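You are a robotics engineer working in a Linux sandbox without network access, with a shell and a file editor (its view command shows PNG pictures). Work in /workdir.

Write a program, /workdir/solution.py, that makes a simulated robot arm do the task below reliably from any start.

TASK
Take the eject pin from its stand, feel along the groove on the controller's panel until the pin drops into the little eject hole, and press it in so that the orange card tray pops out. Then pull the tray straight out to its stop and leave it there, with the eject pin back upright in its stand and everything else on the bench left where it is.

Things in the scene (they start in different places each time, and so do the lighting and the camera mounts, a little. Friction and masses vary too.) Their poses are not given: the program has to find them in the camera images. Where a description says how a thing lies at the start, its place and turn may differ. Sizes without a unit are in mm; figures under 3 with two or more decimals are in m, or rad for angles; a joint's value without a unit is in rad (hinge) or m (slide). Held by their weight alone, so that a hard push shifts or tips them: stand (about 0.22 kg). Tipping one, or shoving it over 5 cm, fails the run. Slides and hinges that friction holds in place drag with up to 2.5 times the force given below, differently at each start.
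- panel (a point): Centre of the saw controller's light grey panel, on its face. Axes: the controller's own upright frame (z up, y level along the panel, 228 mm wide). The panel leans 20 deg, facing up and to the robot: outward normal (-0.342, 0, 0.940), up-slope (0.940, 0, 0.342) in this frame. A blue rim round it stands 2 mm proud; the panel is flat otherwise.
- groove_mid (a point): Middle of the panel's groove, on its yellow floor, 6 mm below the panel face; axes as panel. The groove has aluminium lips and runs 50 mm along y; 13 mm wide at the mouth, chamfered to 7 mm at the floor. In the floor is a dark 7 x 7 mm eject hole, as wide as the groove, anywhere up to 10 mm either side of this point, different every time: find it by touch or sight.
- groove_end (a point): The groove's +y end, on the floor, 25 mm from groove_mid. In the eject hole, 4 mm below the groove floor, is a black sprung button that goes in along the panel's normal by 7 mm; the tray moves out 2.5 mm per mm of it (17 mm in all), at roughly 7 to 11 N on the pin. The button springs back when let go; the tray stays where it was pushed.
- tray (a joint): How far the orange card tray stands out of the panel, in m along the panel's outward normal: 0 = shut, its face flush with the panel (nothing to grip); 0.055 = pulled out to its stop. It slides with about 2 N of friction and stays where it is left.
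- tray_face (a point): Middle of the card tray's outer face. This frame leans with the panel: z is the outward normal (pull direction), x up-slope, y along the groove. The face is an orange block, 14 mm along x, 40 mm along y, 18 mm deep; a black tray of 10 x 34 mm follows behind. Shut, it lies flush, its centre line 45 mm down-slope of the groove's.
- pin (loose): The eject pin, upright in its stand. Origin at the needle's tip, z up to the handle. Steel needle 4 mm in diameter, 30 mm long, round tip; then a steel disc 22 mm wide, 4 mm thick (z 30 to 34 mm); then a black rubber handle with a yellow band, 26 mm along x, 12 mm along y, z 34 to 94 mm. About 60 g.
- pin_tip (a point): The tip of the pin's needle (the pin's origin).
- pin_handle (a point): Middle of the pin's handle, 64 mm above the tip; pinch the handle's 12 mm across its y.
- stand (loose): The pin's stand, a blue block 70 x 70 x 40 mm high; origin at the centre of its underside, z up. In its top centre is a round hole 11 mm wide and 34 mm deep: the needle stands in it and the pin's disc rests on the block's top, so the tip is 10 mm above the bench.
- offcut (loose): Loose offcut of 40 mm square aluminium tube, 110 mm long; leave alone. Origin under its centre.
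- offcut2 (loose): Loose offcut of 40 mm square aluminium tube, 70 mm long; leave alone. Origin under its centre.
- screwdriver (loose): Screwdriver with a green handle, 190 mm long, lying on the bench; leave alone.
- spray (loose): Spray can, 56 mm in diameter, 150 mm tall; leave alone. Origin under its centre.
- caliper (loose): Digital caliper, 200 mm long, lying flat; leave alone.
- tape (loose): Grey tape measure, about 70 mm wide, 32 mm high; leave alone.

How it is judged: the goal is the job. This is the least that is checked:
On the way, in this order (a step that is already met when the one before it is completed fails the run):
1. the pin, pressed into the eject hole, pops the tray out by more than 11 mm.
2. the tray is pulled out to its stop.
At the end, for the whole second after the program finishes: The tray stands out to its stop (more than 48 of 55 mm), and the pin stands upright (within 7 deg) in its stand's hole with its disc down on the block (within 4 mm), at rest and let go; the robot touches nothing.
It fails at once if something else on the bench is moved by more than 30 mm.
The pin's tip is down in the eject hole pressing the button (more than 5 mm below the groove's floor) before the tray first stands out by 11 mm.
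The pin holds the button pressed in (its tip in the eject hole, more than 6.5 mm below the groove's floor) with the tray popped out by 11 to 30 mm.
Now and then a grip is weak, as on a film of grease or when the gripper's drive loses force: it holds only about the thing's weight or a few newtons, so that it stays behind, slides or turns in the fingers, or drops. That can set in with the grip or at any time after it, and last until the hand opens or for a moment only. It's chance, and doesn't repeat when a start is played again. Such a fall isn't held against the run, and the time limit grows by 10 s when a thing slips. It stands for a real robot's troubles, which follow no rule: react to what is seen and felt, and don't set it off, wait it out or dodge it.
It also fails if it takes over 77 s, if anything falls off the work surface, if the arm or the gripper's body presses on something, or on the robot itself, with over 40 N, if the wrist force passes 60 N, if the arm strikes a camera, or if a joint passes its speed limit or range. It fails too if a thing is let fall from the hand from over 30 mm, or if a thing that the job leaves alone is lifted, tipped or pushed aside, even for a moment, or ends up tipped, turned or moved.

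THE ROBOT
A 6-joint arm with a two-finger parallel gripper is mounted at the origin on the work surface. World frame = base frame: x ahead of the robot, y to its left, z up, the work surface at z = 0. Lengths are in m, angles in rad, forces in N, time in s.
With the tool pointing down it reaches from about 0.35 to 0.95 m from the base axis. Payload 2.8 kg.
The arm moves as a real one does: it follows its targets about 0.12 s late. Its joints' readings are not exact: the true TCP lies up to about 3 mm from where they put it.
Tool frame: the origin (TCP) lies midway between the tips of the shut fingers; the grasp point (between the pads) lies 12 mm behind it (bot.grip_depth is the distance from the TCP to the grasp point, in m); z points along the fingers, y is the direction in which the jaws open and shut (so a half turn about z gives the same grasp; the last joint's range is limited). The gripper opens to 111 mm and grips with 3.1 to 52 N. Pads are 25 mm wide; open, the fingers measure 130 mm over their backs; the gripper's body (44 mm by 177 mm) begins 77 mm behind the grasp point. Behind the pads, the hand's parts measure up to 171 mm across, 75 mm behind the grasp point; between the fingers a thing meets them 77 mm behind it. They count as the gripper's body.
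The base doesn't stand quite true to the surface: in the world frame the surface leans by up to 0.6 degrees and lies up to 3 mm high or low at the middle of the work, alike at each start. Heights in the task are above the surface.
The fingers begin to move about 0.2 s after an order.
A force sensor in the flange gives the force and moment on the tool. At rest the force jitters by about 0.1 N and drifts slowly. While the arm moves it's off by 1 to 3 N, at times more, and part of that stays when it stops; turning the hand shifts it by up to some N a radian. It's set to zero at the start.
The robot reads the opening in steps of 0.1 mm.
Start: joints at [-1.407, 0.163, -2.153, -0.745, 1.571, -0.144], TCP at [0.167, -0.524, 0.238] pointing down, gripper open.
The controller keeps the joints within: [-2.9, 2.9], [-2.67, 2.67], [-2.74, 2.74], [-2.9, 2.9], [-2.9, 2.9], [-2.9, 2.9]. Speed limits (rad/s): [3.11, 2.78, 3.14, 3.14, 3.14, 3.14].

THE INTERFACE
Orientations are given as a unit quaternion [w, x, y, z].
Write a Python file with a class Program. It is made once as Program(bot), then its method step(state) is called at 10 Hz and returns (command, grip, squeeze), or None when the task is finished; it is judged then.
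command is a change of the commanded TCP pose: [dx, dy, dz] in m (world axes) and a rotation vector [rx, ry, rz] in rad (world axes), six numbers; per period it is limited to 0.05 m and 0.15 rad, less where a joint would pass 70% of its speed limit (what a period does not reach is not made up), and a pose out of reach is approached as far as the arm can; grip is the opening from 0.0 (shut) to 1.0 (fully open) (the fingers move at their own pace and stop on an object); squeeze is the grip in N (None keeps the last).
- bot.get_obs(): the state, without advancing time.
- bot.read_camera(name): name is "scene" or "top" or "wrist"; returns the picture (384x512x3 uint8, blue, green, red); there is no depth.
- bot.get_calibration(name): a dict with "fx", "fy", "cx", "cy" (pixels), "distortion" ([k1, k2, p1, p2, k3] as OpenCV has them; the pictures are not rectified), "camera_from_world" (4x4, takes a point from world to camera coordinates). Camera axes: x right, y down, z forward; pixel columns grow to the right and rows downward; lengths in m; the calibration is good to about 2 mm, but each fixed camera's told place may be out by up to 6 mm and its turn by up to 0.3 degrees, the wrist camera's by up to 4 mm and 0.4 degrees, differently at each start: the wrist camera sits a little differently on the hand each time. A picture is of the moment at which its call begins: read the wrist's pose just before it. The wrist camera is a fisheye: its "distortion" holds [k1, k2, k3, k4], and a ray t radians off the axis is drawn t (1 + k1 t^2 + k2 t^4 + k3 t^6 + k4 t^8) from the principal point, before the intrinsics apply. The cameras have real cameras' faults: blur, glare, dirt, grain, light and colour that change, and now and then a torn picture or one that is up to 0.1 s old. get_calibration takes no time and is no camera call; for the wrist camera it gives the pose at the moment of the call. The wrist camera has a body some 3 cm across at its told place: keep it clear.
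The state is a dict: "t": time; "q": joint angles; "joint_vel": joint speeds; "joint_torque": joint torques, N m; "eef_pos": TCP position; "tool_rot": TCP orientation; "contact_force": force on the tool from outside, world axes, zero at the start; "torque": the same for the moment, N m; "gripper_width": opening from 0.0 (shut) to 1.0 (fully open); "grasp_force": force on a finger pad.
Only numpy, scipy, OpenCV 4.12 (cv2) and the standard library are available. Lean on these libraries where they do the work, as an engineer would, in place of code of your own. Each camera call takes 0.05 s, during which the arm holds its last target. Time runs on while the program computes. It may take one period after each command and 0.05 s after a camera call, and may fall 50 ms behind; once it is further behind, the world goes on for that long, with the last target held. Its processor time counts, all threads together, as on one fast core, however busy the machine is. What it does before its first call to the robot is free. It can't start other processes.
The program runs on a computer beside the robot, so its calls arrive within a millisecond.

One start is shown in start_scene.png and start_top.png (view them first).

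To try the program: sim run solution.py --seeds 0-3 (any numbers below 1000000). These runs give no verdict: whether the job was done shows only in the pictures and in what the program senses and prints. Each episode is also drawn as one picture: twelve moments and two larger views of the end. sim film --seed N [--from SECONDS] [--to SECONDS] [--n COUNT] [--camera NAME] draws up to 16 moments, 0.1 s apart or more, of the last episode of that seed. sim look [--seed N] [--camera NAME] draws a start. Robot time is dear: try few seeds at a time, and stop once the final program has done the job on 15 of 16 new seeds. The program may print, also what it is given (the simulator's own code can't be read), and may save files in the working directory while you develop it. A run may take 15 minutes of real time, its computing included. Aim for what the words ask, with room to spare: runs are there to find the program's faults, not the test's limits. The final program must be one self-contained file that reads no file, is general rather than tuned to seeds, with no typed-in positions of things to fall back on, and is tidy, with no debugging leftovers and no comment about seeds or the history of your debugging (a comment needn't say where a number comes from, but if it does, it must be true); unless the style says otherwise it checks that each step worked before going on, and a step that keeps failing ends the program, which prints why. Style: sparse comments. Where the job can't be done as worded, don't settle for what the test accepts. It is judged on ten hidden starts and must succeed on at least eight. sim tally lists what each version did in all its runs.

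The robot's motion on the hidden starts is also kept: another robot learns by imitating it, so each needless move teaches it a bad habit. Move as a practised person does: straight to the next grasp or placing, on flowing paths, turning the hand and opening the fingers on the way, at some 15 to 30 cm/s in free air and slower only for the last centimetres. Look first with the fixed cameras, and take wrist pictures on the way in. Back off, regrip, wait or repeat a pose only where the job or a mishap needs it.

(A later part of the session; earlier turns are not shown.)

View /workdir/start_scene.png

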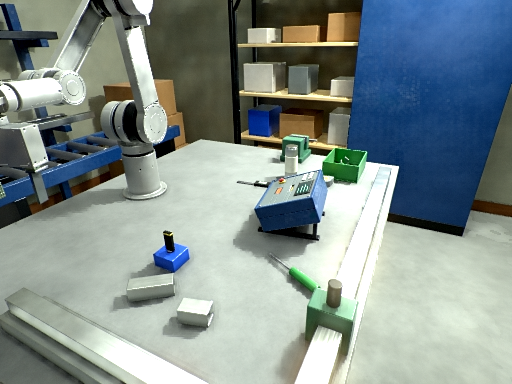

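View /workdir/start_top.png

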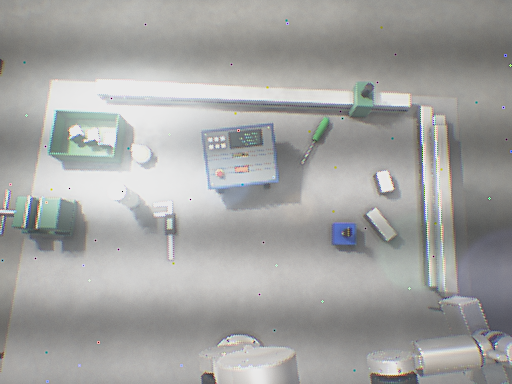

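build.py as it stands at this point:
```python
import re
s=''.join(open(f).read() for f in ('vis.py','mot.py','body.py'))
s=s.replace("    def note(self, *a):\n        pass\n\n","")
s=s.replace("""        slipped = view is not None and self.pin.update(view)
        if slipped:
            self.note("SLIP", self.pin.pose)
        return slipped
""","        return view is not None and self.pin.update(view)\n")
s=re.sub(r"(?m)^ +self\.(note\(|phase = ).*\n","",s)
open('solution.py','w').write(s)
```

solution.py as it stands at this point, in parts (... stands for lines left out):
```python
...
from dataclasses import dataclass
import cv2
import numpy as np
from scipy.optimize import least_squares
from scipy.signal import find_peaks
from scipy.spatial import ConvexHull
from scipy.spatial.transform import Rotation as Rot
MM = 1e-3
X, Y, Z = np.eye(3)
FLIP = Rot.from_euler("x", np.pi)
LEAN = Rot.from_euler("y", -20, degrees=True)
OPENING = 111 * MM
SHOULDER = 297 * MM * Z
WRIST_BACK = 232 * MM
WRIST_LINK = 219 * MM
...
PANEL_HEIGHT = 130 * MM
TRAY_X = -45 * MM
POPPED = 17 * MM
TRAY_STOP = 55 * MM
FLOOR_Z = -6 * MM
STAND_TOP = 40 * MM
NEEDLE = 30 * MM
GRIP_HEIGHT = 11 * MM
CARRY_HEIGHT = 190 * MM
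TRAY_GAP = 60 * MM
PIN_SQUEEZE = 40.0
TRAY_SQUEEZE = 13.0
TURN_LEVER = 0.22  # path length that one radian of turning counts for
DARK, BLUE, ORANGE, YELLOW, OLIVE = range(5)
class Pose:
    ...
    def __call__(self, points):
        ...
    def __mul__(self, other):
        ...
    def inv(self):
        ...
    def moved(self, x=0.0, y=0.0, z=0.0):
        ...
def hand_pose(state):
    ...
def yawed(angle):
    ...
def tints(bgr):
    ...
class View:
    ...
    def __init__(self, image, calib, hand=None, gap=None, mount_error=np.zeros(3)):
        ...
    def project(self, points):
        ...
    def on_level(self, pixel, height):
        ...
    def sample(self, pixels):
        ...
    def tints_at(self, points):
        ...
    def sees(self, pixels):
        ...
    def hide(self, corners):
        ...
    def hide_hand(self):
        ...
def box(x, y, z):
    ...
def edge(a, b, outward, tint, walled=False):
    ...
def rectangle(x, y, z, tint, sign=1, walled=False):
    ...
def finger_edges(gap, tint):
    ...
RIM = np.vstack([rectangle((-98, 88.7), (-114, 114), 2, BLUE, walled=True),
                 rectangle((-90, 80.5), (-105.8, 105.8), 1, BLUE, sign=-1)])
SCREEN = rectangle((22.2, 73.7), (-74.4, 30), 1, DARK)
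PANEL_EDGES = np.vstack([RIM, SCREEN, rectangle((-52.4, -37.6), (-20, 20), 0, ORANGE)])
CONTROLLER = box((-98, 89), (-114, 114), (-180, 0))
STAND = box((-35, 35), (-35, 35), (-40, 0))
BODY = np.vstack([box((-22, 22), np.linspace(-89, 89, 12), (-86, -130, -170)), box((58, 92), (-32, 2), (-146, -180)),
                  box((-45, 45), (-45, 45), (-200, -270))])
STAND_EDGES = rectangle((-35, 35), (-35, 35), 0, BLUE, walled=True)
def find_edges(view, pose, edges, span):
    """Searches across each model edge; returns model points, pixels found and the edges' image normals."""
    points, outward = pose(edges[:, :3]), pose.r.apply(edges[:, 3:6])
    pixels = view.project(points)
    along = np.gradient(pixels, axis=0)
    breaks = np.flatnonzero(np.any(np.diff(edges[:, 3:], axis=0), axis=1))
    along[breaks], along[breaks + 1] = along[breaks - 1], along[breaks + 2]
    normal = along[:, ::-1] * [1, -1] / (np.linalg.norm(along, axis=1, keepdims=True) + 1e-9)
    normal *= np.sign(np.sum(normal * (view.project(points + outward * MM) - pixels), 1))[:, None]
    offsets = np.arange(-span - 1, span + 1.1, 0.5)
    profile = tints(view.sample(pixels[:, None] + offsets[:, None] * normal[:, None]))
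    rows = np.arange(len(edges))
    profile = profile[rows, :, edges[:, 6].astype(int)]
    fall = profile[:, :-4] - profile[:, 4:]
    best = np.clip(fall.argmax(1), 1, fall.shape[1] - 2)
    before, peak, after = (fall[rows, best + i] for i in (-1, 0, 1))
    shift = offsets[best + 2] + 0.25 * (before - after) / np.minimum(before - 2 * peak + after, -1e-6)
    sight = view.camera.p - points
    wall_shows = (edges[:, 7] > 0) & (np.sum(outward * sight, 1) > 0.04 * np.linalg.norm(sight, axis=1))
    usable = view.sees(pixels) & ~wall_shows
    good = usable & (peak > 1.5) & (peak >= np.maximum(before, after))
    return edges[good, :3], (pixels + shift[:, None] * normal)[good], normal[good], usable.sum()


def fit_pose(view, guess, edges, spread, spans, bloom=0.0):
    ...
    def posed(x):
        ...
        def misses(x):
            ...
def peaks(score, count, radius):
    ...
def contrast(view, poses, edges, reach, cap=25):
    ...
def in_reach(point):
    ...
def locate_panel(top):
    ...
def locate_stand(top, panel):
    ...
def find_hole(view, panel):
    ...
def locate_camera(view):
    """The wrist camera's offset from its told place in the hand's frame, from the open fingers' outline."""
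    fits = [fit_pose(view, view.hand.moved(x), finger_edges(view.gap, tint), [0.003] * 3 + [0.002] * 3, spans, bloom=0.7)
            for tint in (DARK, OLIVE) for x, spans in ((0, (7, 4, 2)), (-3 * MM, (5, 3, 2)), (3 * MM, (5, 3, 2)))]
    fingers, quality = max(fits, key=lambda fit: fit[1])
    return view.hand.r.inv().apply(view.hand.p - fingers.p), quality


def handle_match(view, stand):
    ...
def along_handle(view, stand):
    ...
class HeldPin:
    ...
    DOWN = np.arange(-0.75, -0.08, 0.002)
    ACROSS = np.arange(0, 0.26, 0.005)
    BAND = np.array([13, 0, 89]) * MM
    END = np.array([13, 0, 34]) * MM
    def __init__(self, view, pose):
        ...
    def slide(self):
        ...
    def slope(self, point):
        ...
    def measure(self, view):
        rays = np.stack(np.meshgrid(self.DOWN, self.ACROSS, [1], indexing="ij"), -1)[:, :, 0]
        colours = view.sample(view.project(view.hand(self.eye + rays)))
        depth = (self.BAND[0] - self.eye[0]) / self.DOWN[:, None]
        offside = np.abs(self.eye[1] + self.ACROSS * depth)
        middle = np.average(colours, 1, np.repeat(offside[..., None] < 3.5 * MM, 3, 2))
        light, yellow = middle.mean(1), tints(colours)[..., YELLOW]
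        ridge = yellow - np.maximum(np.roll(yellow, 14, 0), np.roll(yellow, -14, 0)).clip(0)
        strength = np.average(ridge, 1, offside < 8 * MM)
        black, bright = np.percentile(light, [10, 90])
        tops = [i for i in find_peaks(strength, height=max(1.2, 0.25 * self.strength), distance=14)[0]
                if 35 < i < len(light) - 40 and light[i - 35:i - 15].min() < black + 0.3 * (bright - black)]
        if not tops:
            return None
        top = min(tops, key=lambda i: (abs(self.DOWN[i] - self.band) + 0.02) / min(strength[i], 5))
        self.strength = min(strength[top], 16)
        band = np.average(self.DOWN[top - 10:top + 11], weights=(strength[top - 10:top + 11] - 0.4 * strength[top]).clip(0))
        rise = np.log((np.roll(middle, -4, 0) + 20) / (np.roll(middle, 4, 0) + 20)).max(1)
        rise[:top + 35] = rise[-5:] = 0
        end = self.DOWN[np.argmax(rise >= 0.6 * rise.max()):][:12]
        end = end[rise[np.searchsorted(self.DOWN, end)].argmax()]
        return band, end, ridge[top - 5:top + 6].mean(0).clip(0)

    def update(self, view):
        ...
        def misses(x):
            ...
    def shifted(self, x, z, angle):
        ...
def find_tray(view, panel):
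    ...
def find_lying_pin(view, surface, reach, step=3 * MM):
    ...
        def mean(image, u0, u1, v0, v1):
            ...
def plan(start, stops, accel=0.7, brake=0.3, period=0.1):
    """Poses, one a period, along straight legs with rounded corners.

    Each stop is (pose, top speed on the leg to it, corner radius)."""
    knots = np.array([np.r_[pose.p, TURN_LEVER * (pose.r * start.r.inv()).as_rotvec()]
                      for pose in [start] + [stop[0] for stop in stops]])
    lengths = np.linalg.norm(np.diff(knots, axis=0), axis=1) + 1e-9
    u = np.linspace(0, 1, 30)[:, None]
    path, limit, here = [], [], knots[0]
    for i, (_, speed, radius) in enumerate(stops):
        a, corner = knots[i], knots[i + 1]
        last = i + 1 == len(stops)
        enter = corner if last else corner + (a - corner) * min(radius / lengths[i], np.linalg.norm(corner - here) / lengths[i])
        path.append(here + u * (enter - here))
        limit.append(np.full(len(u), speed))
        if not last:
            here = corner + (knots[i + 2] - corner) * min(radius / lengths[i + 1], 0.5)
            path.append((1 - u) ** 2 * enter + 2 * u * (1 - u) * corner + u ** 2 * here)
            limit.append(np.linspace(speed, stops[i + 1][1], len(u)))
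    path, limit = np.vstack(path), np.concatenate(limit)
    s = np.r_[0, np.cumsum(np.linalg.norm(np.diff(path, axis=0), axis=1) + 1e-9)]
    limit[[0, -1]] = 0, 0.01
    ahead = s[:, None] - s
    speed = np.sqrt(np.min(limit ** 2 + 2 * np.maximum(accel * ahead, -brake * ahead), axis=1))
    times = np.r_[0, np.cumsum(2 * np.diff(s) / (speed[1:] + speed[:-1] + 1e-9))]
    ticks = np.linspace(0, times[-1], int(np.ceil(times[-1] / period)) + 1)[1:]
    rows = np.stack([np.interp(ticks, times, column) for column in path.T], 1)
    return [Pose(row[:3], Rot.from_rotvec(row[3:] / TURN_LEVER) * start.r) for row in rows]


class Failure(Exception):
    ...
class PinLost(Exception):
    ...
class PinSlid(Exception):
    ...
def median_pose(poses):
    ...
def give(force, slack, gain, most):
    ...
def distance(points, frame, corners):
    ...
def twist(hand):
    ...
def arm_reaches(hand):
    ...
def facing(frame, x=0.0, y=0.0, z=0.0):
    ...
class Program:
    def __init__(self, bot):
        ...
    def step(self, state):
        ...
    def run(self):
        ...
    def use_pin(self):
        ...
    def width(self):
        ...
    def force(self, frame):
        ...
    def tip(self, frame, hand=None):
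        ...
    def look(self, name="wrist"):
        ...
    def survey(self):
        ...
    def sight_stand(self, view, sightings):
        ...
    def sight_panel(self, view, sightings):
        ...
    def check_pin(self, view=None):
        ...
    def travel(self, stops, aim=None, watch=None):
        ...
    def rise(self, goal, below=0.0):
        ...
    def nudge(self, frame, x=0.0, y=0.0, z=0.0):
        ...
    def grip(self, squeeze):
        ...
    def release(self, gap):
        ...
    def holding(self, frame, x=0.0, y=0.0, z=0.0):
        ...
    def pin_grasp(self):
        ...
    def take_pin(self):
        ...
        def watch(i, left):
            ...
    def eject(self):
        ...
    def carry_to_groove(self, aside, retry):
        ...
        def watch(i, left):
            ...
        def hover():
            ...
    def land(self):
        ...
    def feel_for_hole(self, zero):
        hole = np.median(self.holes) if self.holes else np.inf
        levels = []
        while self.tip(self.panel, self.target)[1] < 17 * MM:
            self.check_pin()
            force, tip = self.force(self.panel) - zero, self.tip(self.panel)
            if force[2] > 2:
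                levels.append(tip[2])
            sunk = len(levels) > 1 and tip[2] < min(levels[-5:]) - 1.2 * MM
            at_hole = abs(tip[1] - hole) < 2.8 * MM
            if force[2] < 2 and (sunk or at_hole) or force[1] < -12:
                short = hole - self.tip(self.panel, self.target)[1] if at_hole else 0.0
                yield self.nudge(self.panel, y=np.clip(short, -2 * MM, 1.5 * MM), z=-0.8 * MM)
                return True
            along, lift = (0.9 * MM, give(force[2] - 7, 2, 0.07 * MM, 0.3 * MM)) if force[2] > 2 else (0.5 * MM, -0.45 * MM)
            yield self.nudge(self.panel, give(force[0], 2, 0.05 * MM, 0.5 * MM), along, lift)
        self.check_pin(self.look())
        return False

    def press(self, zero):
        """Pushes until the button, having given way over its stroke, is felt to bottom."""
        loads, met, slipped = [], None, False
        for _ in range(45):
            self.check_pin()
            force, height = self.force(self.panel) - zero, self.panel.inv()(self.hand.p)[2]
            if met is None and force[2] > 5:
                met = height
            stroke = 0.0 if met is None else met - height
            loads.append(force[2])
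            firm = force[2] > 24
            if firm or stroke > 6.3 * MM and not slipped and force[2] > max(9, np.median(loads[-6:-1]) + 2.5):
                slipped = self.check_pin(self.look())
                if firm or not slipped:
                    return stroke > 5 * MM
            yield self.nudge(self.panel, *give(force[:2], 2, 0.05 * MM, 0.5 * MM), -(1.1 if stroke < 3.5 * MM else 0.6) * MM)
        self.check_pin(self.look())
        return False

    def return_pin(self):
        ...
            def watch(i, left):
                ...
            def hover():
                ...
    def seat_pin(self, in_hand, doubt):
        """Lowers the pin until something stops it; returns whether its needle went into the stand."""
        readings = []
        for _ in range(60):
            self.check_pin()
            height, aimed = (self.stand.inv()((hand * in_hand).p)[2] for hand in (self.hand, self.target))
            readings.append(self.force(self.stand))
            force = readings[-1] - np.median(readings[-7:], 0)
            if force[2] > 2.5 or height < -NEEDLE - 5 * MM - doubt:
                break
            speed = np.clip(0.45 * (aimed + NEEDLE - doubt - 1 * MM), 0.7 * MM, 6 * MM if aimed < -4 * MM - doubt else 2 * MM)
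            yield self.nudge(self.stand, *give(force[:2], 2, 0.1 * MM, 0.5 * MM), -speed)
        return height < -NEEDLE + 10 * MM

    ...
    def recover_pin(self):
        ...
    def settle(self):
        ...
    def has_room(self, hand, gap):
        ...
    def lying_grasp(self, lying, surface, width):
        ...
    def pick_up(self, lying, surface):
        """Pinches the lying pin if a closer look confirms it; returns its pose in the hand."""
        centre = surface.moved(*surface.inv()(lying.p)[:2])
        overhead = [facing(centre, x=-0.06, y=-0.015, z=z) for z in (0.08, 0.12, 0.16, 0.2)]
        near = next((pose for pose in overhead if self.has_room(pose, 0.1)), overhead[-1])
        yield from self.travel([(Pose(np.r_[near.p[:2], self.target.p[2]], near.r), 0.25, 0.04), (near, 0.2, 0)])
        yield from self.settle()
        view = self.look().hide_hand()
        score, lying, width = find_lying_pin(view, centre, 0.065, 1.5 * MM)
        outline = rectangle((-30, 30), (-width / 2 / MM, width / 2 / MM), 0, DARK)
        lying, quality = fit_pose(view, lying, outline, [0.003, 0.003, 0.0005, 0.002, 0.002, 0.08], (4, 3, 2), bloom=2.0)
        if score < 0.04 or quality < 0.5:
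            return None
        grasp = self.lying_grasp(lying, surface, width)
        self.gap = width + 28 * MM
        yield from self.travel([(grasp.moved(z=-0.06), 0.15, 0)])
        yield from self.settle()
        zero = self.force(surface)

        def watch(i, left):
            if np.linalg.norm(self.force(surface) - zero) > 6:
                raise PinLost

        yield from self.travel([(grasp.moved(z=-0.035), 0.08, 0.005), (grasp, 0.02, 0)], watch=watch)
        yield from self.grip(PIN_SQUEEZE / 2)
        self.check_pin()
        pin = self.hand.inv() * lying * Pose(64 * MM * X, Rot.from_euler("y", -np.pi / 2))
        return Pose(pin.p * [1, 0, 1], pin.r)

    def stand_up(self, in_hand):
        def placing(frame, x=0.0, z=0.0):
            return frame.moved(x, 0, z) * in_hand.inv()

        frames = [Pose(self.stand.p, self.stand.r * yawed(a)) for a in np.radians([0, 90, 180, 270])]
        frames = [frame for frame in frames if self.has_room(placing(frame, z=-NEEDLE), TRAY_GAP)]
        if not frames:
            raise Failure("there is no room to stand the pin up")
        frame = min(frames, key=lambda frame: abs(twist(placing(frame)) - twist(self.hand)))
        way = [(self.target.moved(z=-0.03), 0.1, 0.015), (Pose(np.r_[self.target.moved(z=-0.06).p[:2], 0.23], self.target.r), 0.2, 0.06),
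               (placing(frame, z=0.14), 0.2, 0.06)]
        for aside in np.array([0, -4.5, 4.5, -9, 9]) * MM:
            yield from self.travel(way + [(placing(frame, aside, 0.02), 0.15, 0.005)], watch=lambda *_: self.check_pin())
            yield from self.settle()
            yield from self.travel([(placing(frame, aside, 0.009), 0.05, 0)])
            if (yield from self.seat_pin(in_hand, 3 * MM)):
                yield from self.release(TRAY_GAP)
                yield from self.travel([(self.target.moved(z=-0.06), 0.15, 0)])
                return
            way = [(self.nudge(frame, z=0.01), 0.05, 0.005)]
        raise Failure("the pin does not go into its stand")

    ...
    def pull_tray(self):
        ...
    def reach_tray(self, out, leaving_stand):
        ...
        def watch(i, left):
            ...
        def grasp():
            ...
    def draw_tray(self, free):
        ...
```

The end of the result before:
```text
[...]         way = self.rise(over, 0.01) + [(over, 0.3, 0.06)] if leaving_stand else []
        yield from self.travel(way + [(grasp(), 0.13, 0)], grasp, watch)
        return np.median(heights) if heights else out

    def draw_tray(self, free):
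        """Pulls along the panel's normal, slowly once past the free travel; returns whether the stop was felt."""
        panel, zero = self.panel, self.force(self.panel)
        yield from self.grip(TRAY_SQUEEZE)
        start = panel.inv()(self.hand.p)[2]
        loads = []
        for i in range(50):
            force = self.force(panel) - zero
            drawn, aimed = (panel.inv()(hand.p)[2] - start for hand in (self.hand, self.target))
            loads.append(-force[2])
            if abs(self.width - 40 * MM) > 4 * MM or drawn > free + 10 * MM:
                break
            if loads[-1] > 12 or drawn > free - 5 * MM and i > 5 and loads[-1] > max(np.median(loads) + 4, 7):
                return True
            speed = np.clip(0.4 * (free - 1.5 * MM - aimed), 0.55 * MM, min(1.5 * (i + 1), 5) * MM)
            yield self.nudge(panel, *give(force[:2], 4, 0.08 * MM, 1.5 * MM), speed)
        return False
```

```bash
cd /workdir && python3 - <<'E'
def rep(f,a,b):
    s=open(f).read(); assert s.count(a)==1,(f,a); open(f,'w').write(s.replace(a,b))
rep('vis.py','"""Searches across each model edge; returns model points, pixels found and the edges\' image normals."""','"""Searches across the edges; returns model points, pixels found, image normals and the count in sight."""')
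rep('vis.py','''    fits = [fit_pose(view, view.hand.moved(x), finger_edges(view.gap, tint), [0.003] * 3 + [0.002] * 3, spans, bloom=0.7)
            for tint in (DARK, OLIVE) for x, spans in ((0, (7, 4, 2)), (-3 * MM, (5, 3, 2)), (3 * MM, (5, 3, 2)))]''',
'''    spread = [0.003] * 3 + [0.002] * 3
    starts = (0, (7, 4, 2)), (-3 * MM, (5, 3, 2)), (3 * MM, (5, 3, 2))
    fits = [fit_pose(view, view.hand.moved(x), finger_edges(view.gap, tint), spread, spans, bloom=0.7)
            for tint in (DARK, OLIVE) for x, spans in starts]''')
rep('vis.py','''        band = np.average(self.DOWN[top - 10:top + 11], weights=(strength[top - 10:top + 11] - 0.4 * strength[top]).clip(0))''',
'''        around = slice(top - 10, top + 11)
        band = np.average(self.DOWN[around], weights=(strength[around] - 0.4 * strength[top]).clip(0))''')
rep('mot.py','''        enter = corner if last else corner + (a - corner) * min(radius / lengths[i], np.linalg.norm(corner - here) / lengths[i])''',
'''        cut = 0.0 if last else min(radius, np.linalg.norm(corner - here))
        enter = corner + (a - corner) * cut / lengths[i]''')
rep('body.py','''            along, lift = (0.9 * MM, give(force[2] - 7, 2, 0.07 * MM, 0.3 * MM)) if force[2] > 2 else (0.5 * MM, -0.45 * MM)
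''','''            if force[2] > 2:
                along, lift = 0.9 * MM, give(force[2] - 7, 2, 0.07 * MM, 0.3 * MM)
            else:
                along, lift = 0.5 * MM, -0.45 * MM
''')
rep('body.py','''            yield self.nudge(self.panel, *give(force[:2], 2, 0.05 * MM, 0.5 * MM), -(1.1 if stroke < 3.5 * MM else 0.6) * MM)''',
'''            push = 1.1 * MM if stroke < 3.5 * MM else 0.6 * MM
            yield self.nudge(self.panel, *give(force[:2], 2, 0.05 * MM, 0.5 * MM), -push)''')
rep('body.py','''            speed = np.clip(0.45 * (aimed + NEEDLE - doubt - 1 * MM), 0.7 * MM, 6 * MM if aimed < -4 * MM - doubt else 2 * MM)''',
'''            fastest = 6 * MM if aimed < -4 * MM - doubt else 2 * MM
            speed = np.clip(0.45 * (aimed + NEEDLE - doubt - 1 * MM), 0.7 * MM, fastest)''')
rep('body.py','''        way = [(self.target.moved(z=-0.03), 0.1, 0.015), (Pose(np.r_[self.target.moved(z=-0.06).p[:2], 0.23], self.target.r), 0.2, 0.06),
               (placing(frame, z=0.14), 0.2, 0.06)]''','''        aloft = Pose(np.r_[self.target.moved(z=-0.06).p[:2], 0.23], self.target.r)
        way = [(self.target.moved(z=-0.03), 0.1, 0.015), (aloft, 0.2, 0.06), (placing(frame, z=0.14), 0.2, 0.06)]''')
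rep('body.py','''            yield from self.travel(way + [(placing(frame, aside, 0.02), 0.15, 0.005)], watch=lambda *_: self.check_pin())''',
'''            way.append((placing(frame, aside, 0.02), 0.15, 0.005))
            yield from self.travel(way, watch=lambda *_: self.check_pin())''')
rep('body.py','''        lying, quality = fit_pose(view, lying, outline, [0.003, 0.003, 0.0005, 0.002, 0.002, 0.08], (4, 3, 2), bloom=2.0)''',
'''        spread = [0.003, 0.003, 0.0005, 0.002, 0.002, 0.08]
        lying, quality = fit_pose(view, lying, outline, spread, (4, 3, 2), bloom=2.0)''')
E
python3 build.py && python3 -m py_compile solution.py && awk 'length>120{print NR}' solution.py; time sim run solution.py --seeds 100-107
```

```text
seed 100: ran (22.15 s)
  peaks (forces smoothed over 0.04 s; joint_speed as a share of its limit): {'wrist_N': 27.85, 'joint_speed': 0.29}
  printed:
    Done: the pin is back in its stand and the tray is out at its stop.
seed 101: ran (22.2 s)
  peaks (forces smoothed over 0.04 s; joint_speed as a share of its limit): {'wrist_N': 23.71, 'joint_speed': 0.27}
  printed:
    Done: the pin is back in its stand and the tray is out at its stop.
seed 102: ran (21.55 s)
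  peaks (forces smoothed over 0.04 s; joint_speed as a share of its limit): {'wrist_N': 25.6, 'joint_speed': 0.3}
  printed:
    Done: the pin is back in its stand and the tray is out at its stop.
seed 103: ran (22.25 s)
  peaks (forces smoothed over 0.04 s; joint_speed as a share of its limit): {'wrist_N': 25.57, 'joint_speed': 0.31}
  printed:
    Done: the pin is back in its stand and the tray is out at its stop.
seed 104: ran (21.6 s)
  peaks (forces smoothed over 0.04 s; joint_speed as a share of its limit): {'wrist_N': 27.74, 'joint_speed': 0.31}
  printed:
    Done: the pin is back in its stand and the tray is out at its stop.
seed 105: ran (23.05 s)
  peaks (forces smoothed over 0.04 s; joint_speed as a share of its limit): {'wrist_N': 25.57, 'joint_speed': 0.27}
  printed:
    Done: the pin is back in its stand and the tray is out at its stop.
seed 106: ran (22.25 s)
  peaks (forces smoothed over 0.04 s; joint_speed as a share of its limit): {'wrist_N': 28.72, 'joint_speed': 0.28}
  printed:
    Done: the pin is back in its stand and the tray is out at its stop.
seed 107: ran (26.05 s)
  peaks (forces smoothed over 0.04 s; joint_speed as a share of its limit): {'wrist_N': 25.55, 'joint_speed': 0.33}
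  printed:
    Done: the pin is back in its stand and the tray is out at its stop.
seed 100 drawn, picture: /workdir/pics/film_79_100.png
seed 101 drawn, picture: /workdir/pics/film_79_101.png
seed 102 drawn, picture: /workdir/pics/film_79_102.png
seed 103 drawn, picture: /workdir/pics/film_79_103.png
seed 104 drawn, picture: /workdir/pics/film_79_104.png
seed 105 drawn, picture: /workdir/pics/film_79_105.png
seed 106 drawn, picture: /workdir/pics/film_79_106.png
seed 107 drawn, picture: /workdir/pics/film_79_107.png
8 run

real	1m21.944s
user	0m0.037s
sys	0m0.017s
```

View /workdir/pics/film_79_107.png

```bash
cd /workdir && python3 -c "
import cv2;print(cv2.imread('pics/film_79_107.png').shape)"
```

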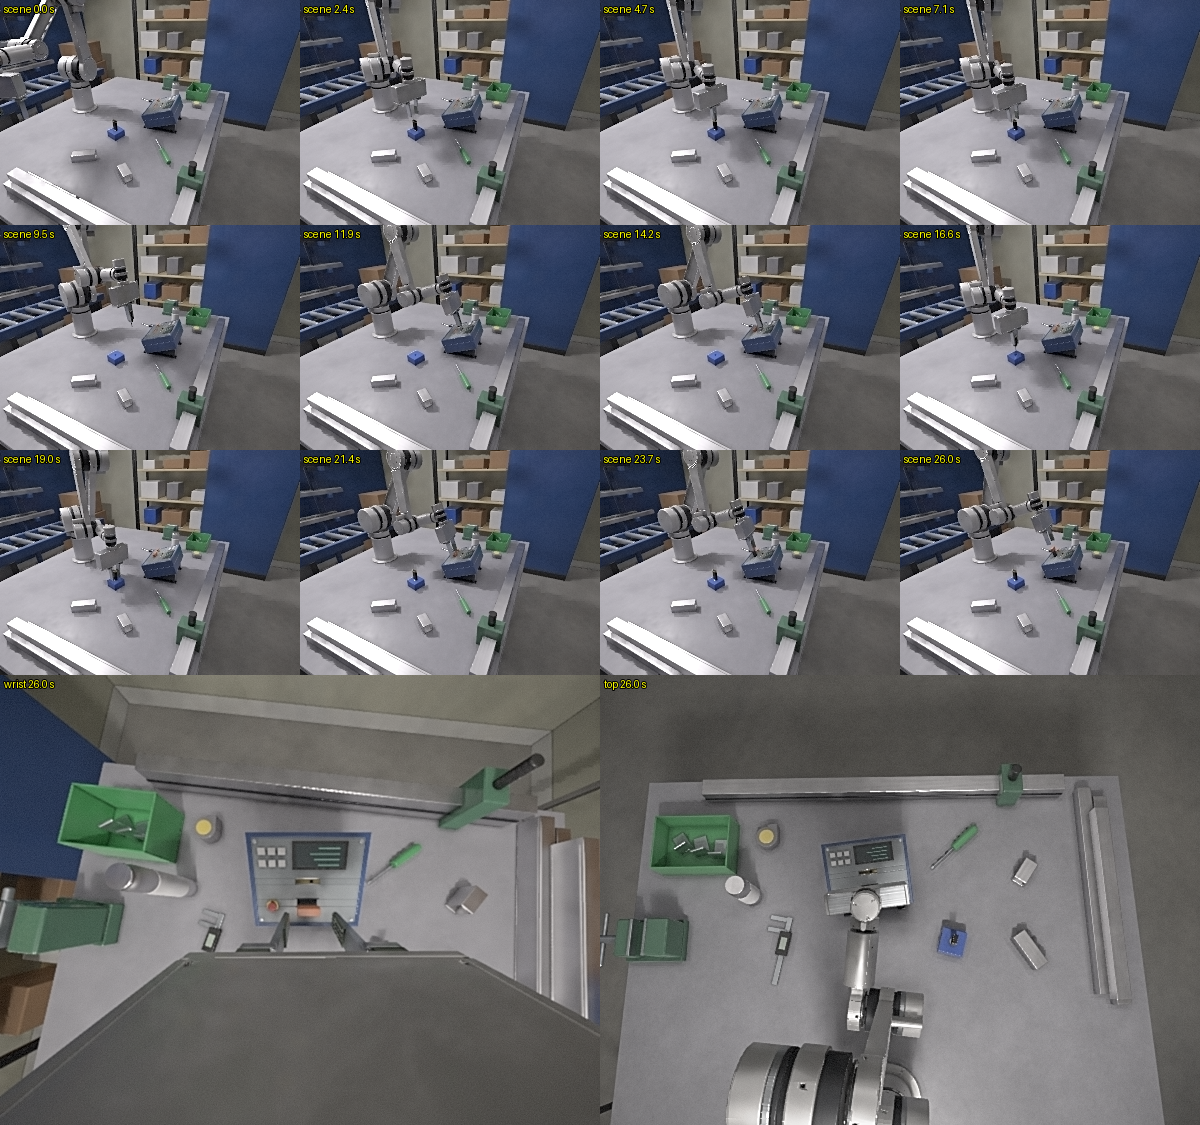

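```text
(1125, 1200, 3)
```

```bash
cd /workdir && sim film --seed 107 --from 3.5 --to 9 --n 16 --camera wrist; cat > ends.py <<'E'
import cv2,sys,glob,numpy as np
rows=[]
for s in sys.argv[1:]:
    im=cv2.imread(sorted(glob.glob(f'pics/film_*_{s}.png'),key=lambda p:int(p.split('_')[1]))[0])
    w=cv2.resize(im[790:970,200:440],(360,270),interpolation=cv2.INTER_CUBIC)
    sc=cv2.resize(im[490:625,960:1140],(360,270),interpolation=cv2.INTER_CUBIC)
    cv2.putText(w,s,(5,22),0,0.8,(0,255,255),2)
    rows.append(np.hstack([w,sc]))
cv2.imwrite('ends.png',np.vstack([np.hstack(rows[i:i+2]) for i in range(0,len(rows),2)]))
E
python3 ends.py 100 101 102 103 104 105 106 107
```

View /workdir/ends.png

```text
picture: /workdir/pics/part_4_107.png
```

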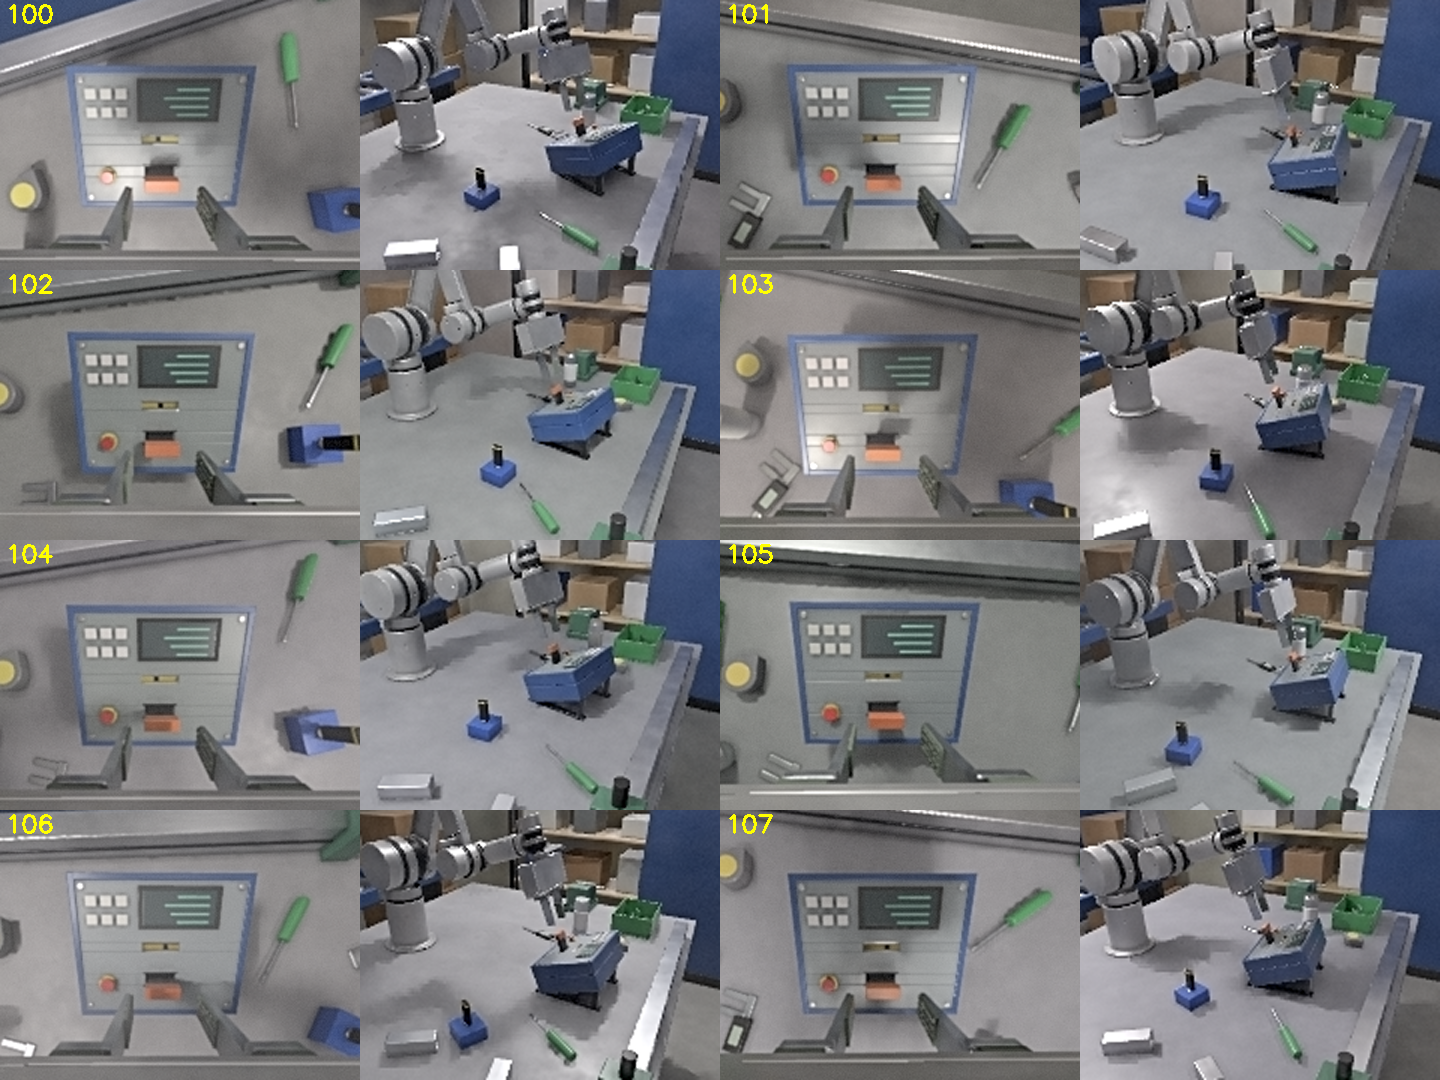

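View /workdir/pics/part_4_107.png

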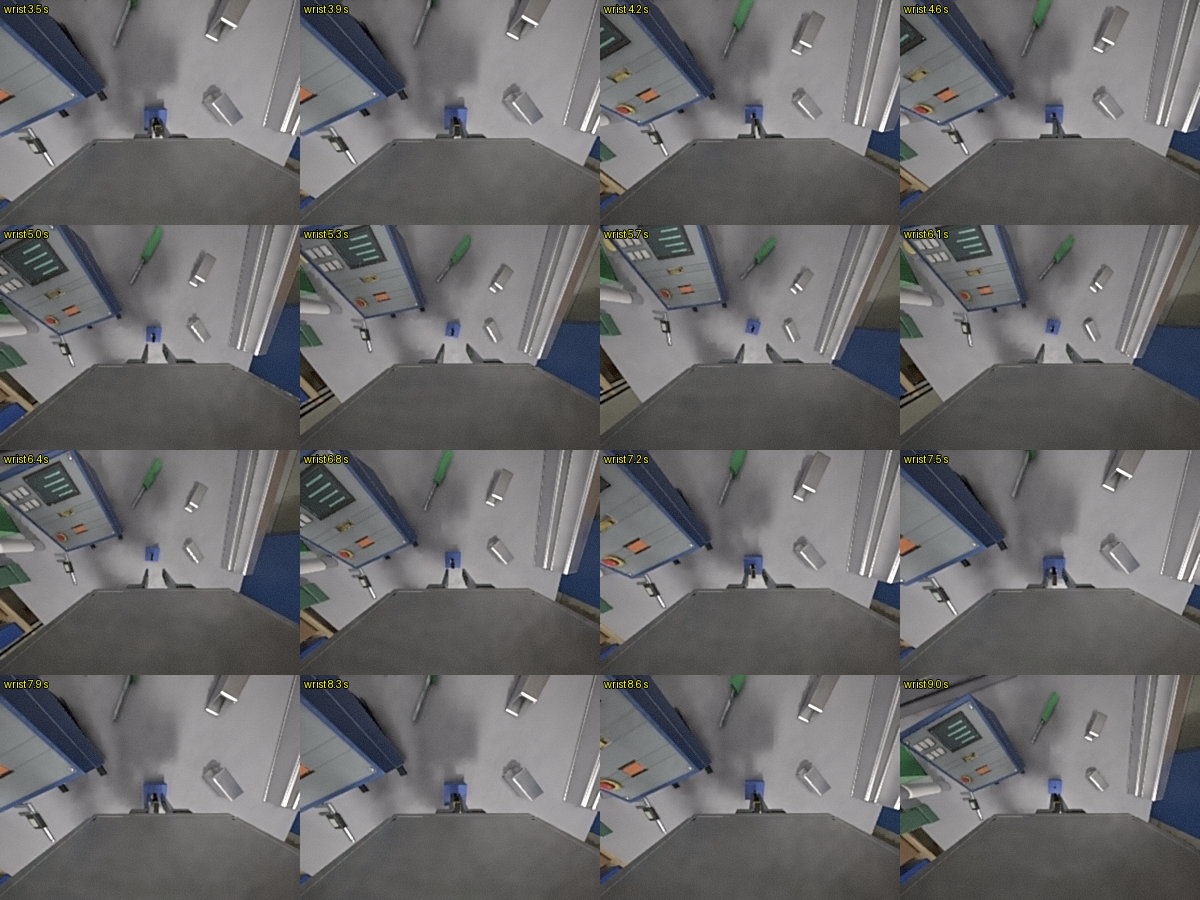

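```bash
cd /workdir && sim run solution.py --seeds 108-115 | grep -v drawn; python3 ends.py 108 109 110 111 112 113 114 115
```

View /workdir/ends.png

```text
seed 108: ran (21.75 s)
  peaks (forces smoothed over 0.04 s; joint_speed as a share of its limit): {'wrist_N': 26.19, 'joint_speed': 0.25}
  printed:
    Done: the pin is back in its stand and the tray is out at its stop.
seed 109: ran (22.45 s)
  peaks (forces smoothed over 0.04 s; joint_speed as a share of its limit): {'wrist_N': 26.99, 'joint_speed': 0.26}
  printed:
    Done: the pin is back in its stand and the tray is out at its stop.
seed 110: ran (22.45 s)
  peaks (forces smoothed over 0.04 s; joint_speed as a share of its limit): {'wrist_N': 30.04, 'joint_speed': 0.25}
  printed:
    Done: the pin is back in its stand and the tray is out at its stop.
seed 111: ran (25.1 s)
  peaks (forces smoothed over 0.04 s; joint_speed as a share of its limit): {'wrist_N': 26.18, 'joint_speed': 0.29}
  printed:
    Done: the pin is back in its stand and the tray is out at its stop.
seed 112: ran (22.55 s)
  peaks (forces smoothed over 0.04 s; joint_speed as a share of its limit): {'wrist_N': 29.25, 'joint_speed': 0.36}
  printed:
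    Done: the pin is back in its stand and the tray is out at its stop.
seed 113: ran (21.8 s)
  peaks (forces smoothed over 0.04 s; joint_speed as a share of its limit): {'wrist_N': 26.27, 'joint_speed': 0.39}
  printed:
    Done: the pin is back in its stand and the tray is out at its stop.
seed 114: ran (21.9 s)
  peaks (forces smoothed over 0.04 s; joint_speed as a share of its limit): {'wrist_N': 27.12, 'joint_speed': 0.27}
  printed:
    Done: the pin is back in its stand and the tray is out at its stop.
seed 115: ran (22.45 s)
  peaks (forces smoothed over 0.04 s; joint_speed as a share of its limit): {'wrist_N': 22.7, 'joint_speed': 0.3}
  printed:
    Done: the pin is back in its stand and the tray is out at its stop.
8 run
```

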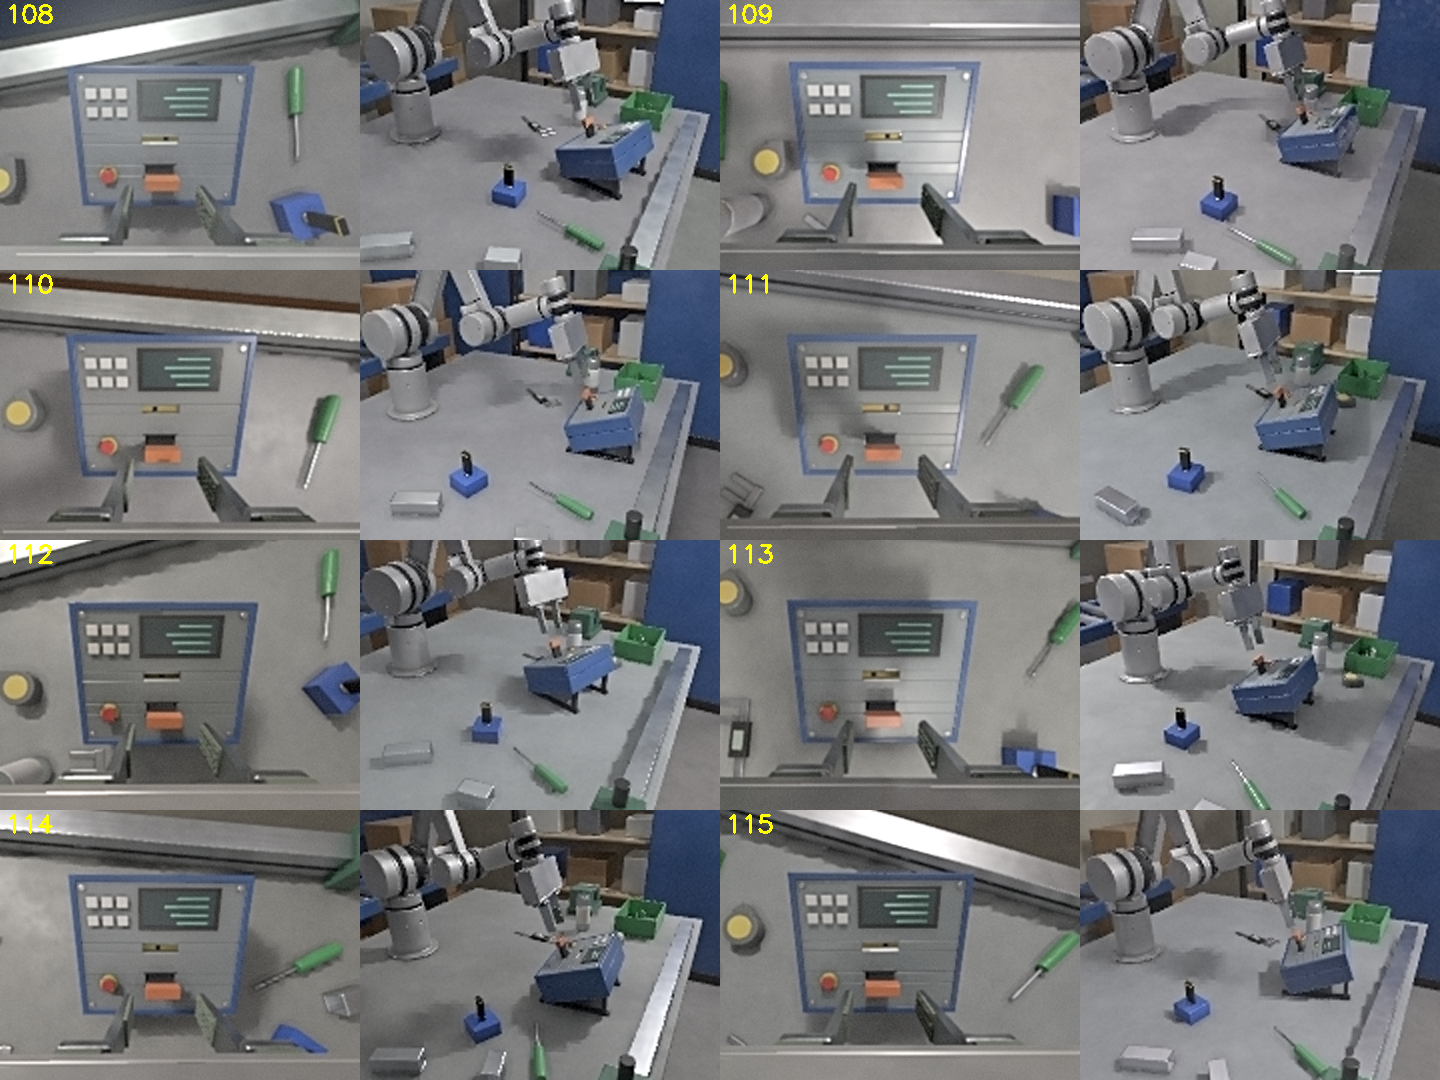

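```bash
cd /workdir && sim tally; ls pics/film_*_111.png; cp $(ls pics/film_*_111.png | head -1) f111.png
```

View /workdir/f111.png

```text
versions 1-19: 59 runs
version 20, forced_47.py: 1 runs, on seeds 47; peak wrist force 68 N, highest fall 141 mm, largest shift of a thing to be left alone 0 mm
version 21, forced_48.py: 1 runs, on seeds 48; peak wrist force 2 N, highest fall 54 mm, largest shift of a thing to be left alone 0 mm
version 22, forced_45.py: 1 runs, on seeds 45; peak wrist force 25 N, highest fall 152 mm, largest shift of a thing to be left alone 0 mm
version 23, forced_47.py: 1 runs, on seeds 47; peak wrist force 30 N, highest fall 143 mm, largest shift of a thing to be left alone 0 mm
version 24, forced_50.py: 1 runs, on seeds 50; peak wrist force 27 N, highest fall 0 mm, largest shift of a thing to be left alone 0 mm
version 25, forced_51.py: 1 runs, on seeds 51; peak wrist force 28 N, highest fall 0 mm, largest shift of a thing to be left alone 0 mm
version 26, forced_52.py: 1 runs, on seeds 52; peak wrist force 28 N, highest fall 3 mm, largest shift of a thing to be left alone 0 mm
version 27, forced_53.py: 1 runs, on seeds 53; peak wrist force 26 N, highest fall 0 mm, largest shift of a thing to be left alone 0 mm
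version 28, forced_blind.py: 2 runs, on seeds 54-55; peak wrist force 31 N, highest fall 0 mm, largest shift of a thing to be left alone 0 mm
version 29, forced_aim.py: 1 runs, on seeds 56; peak wrist force 28 N, highest fall 0 mm, largest shift of a thing to be left alone 0 mm
version 30, forced_53.py: 1 runs, on seeds 53; peak wrist force 28 N, highest fall 0 mm, largest shift of a thing to be left alone 0 mm
version 31, solution.py as it stands: 16 runs, on seeds 100-115; peak wrist force 30 N, highest fall 0 mm, largest shift of a thing to be left alone 0 mm
pics/film_87_111.png
```

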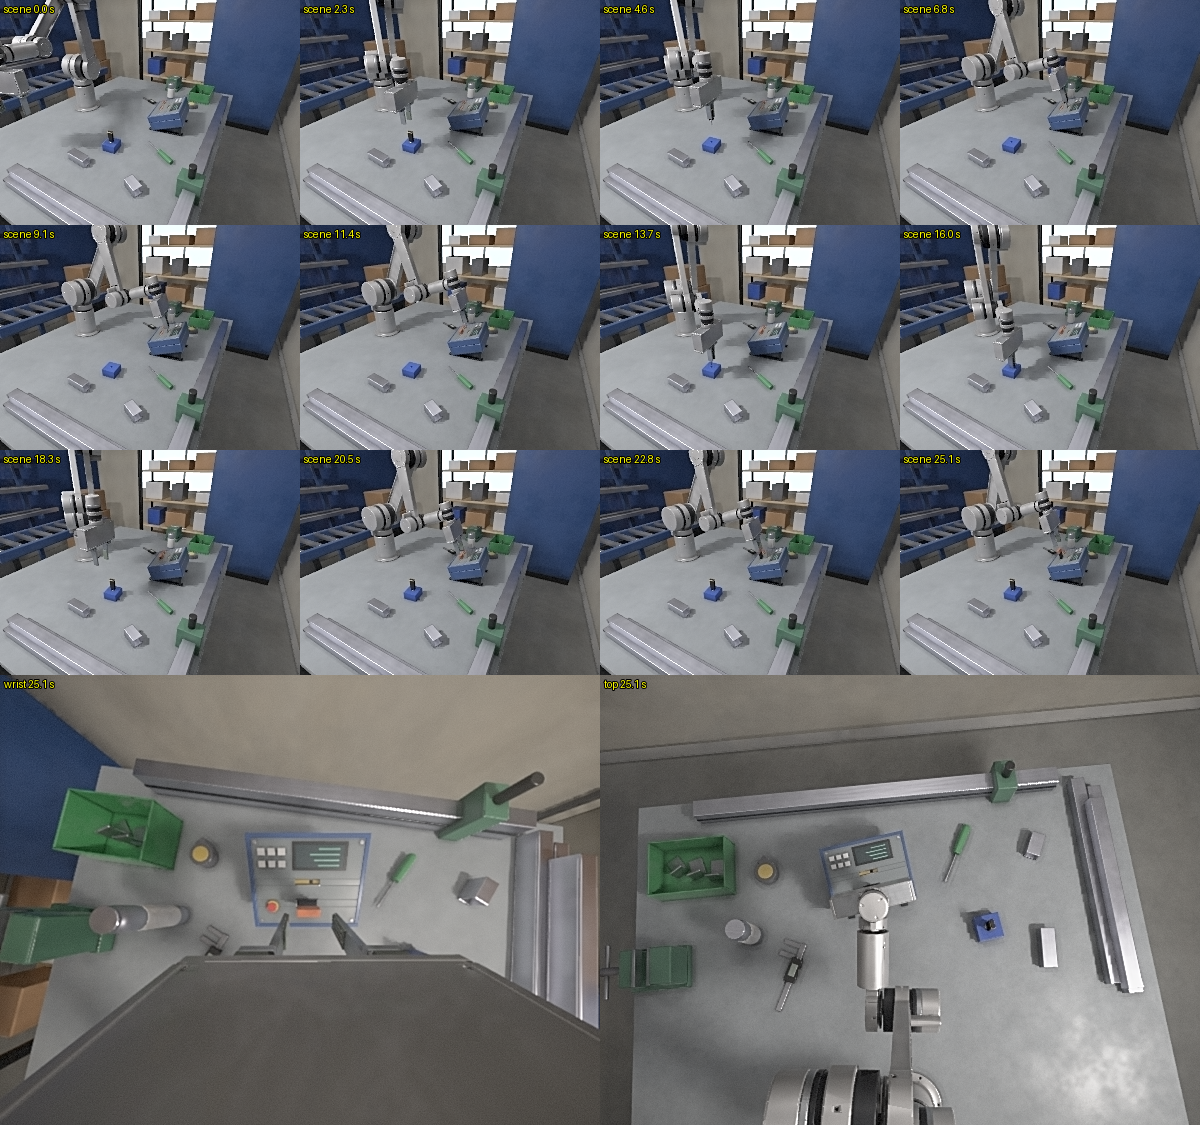

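```bash
cd /workdir && p=$(sim film --seed 111 --from 3.5 --to 17.5 --n 16 --camera wrist | awk '{print $2}'); cp $p p111.png
```

View /workdir/p111.png

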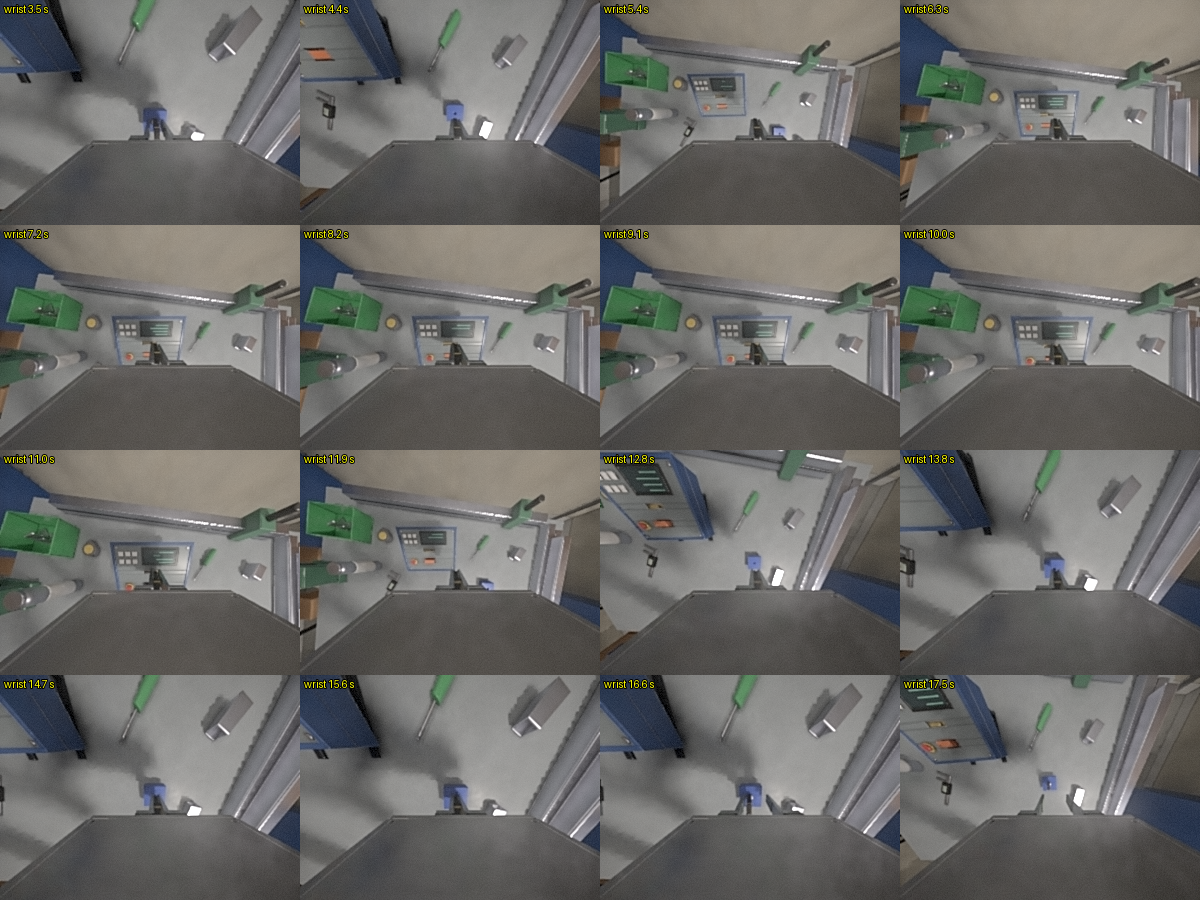

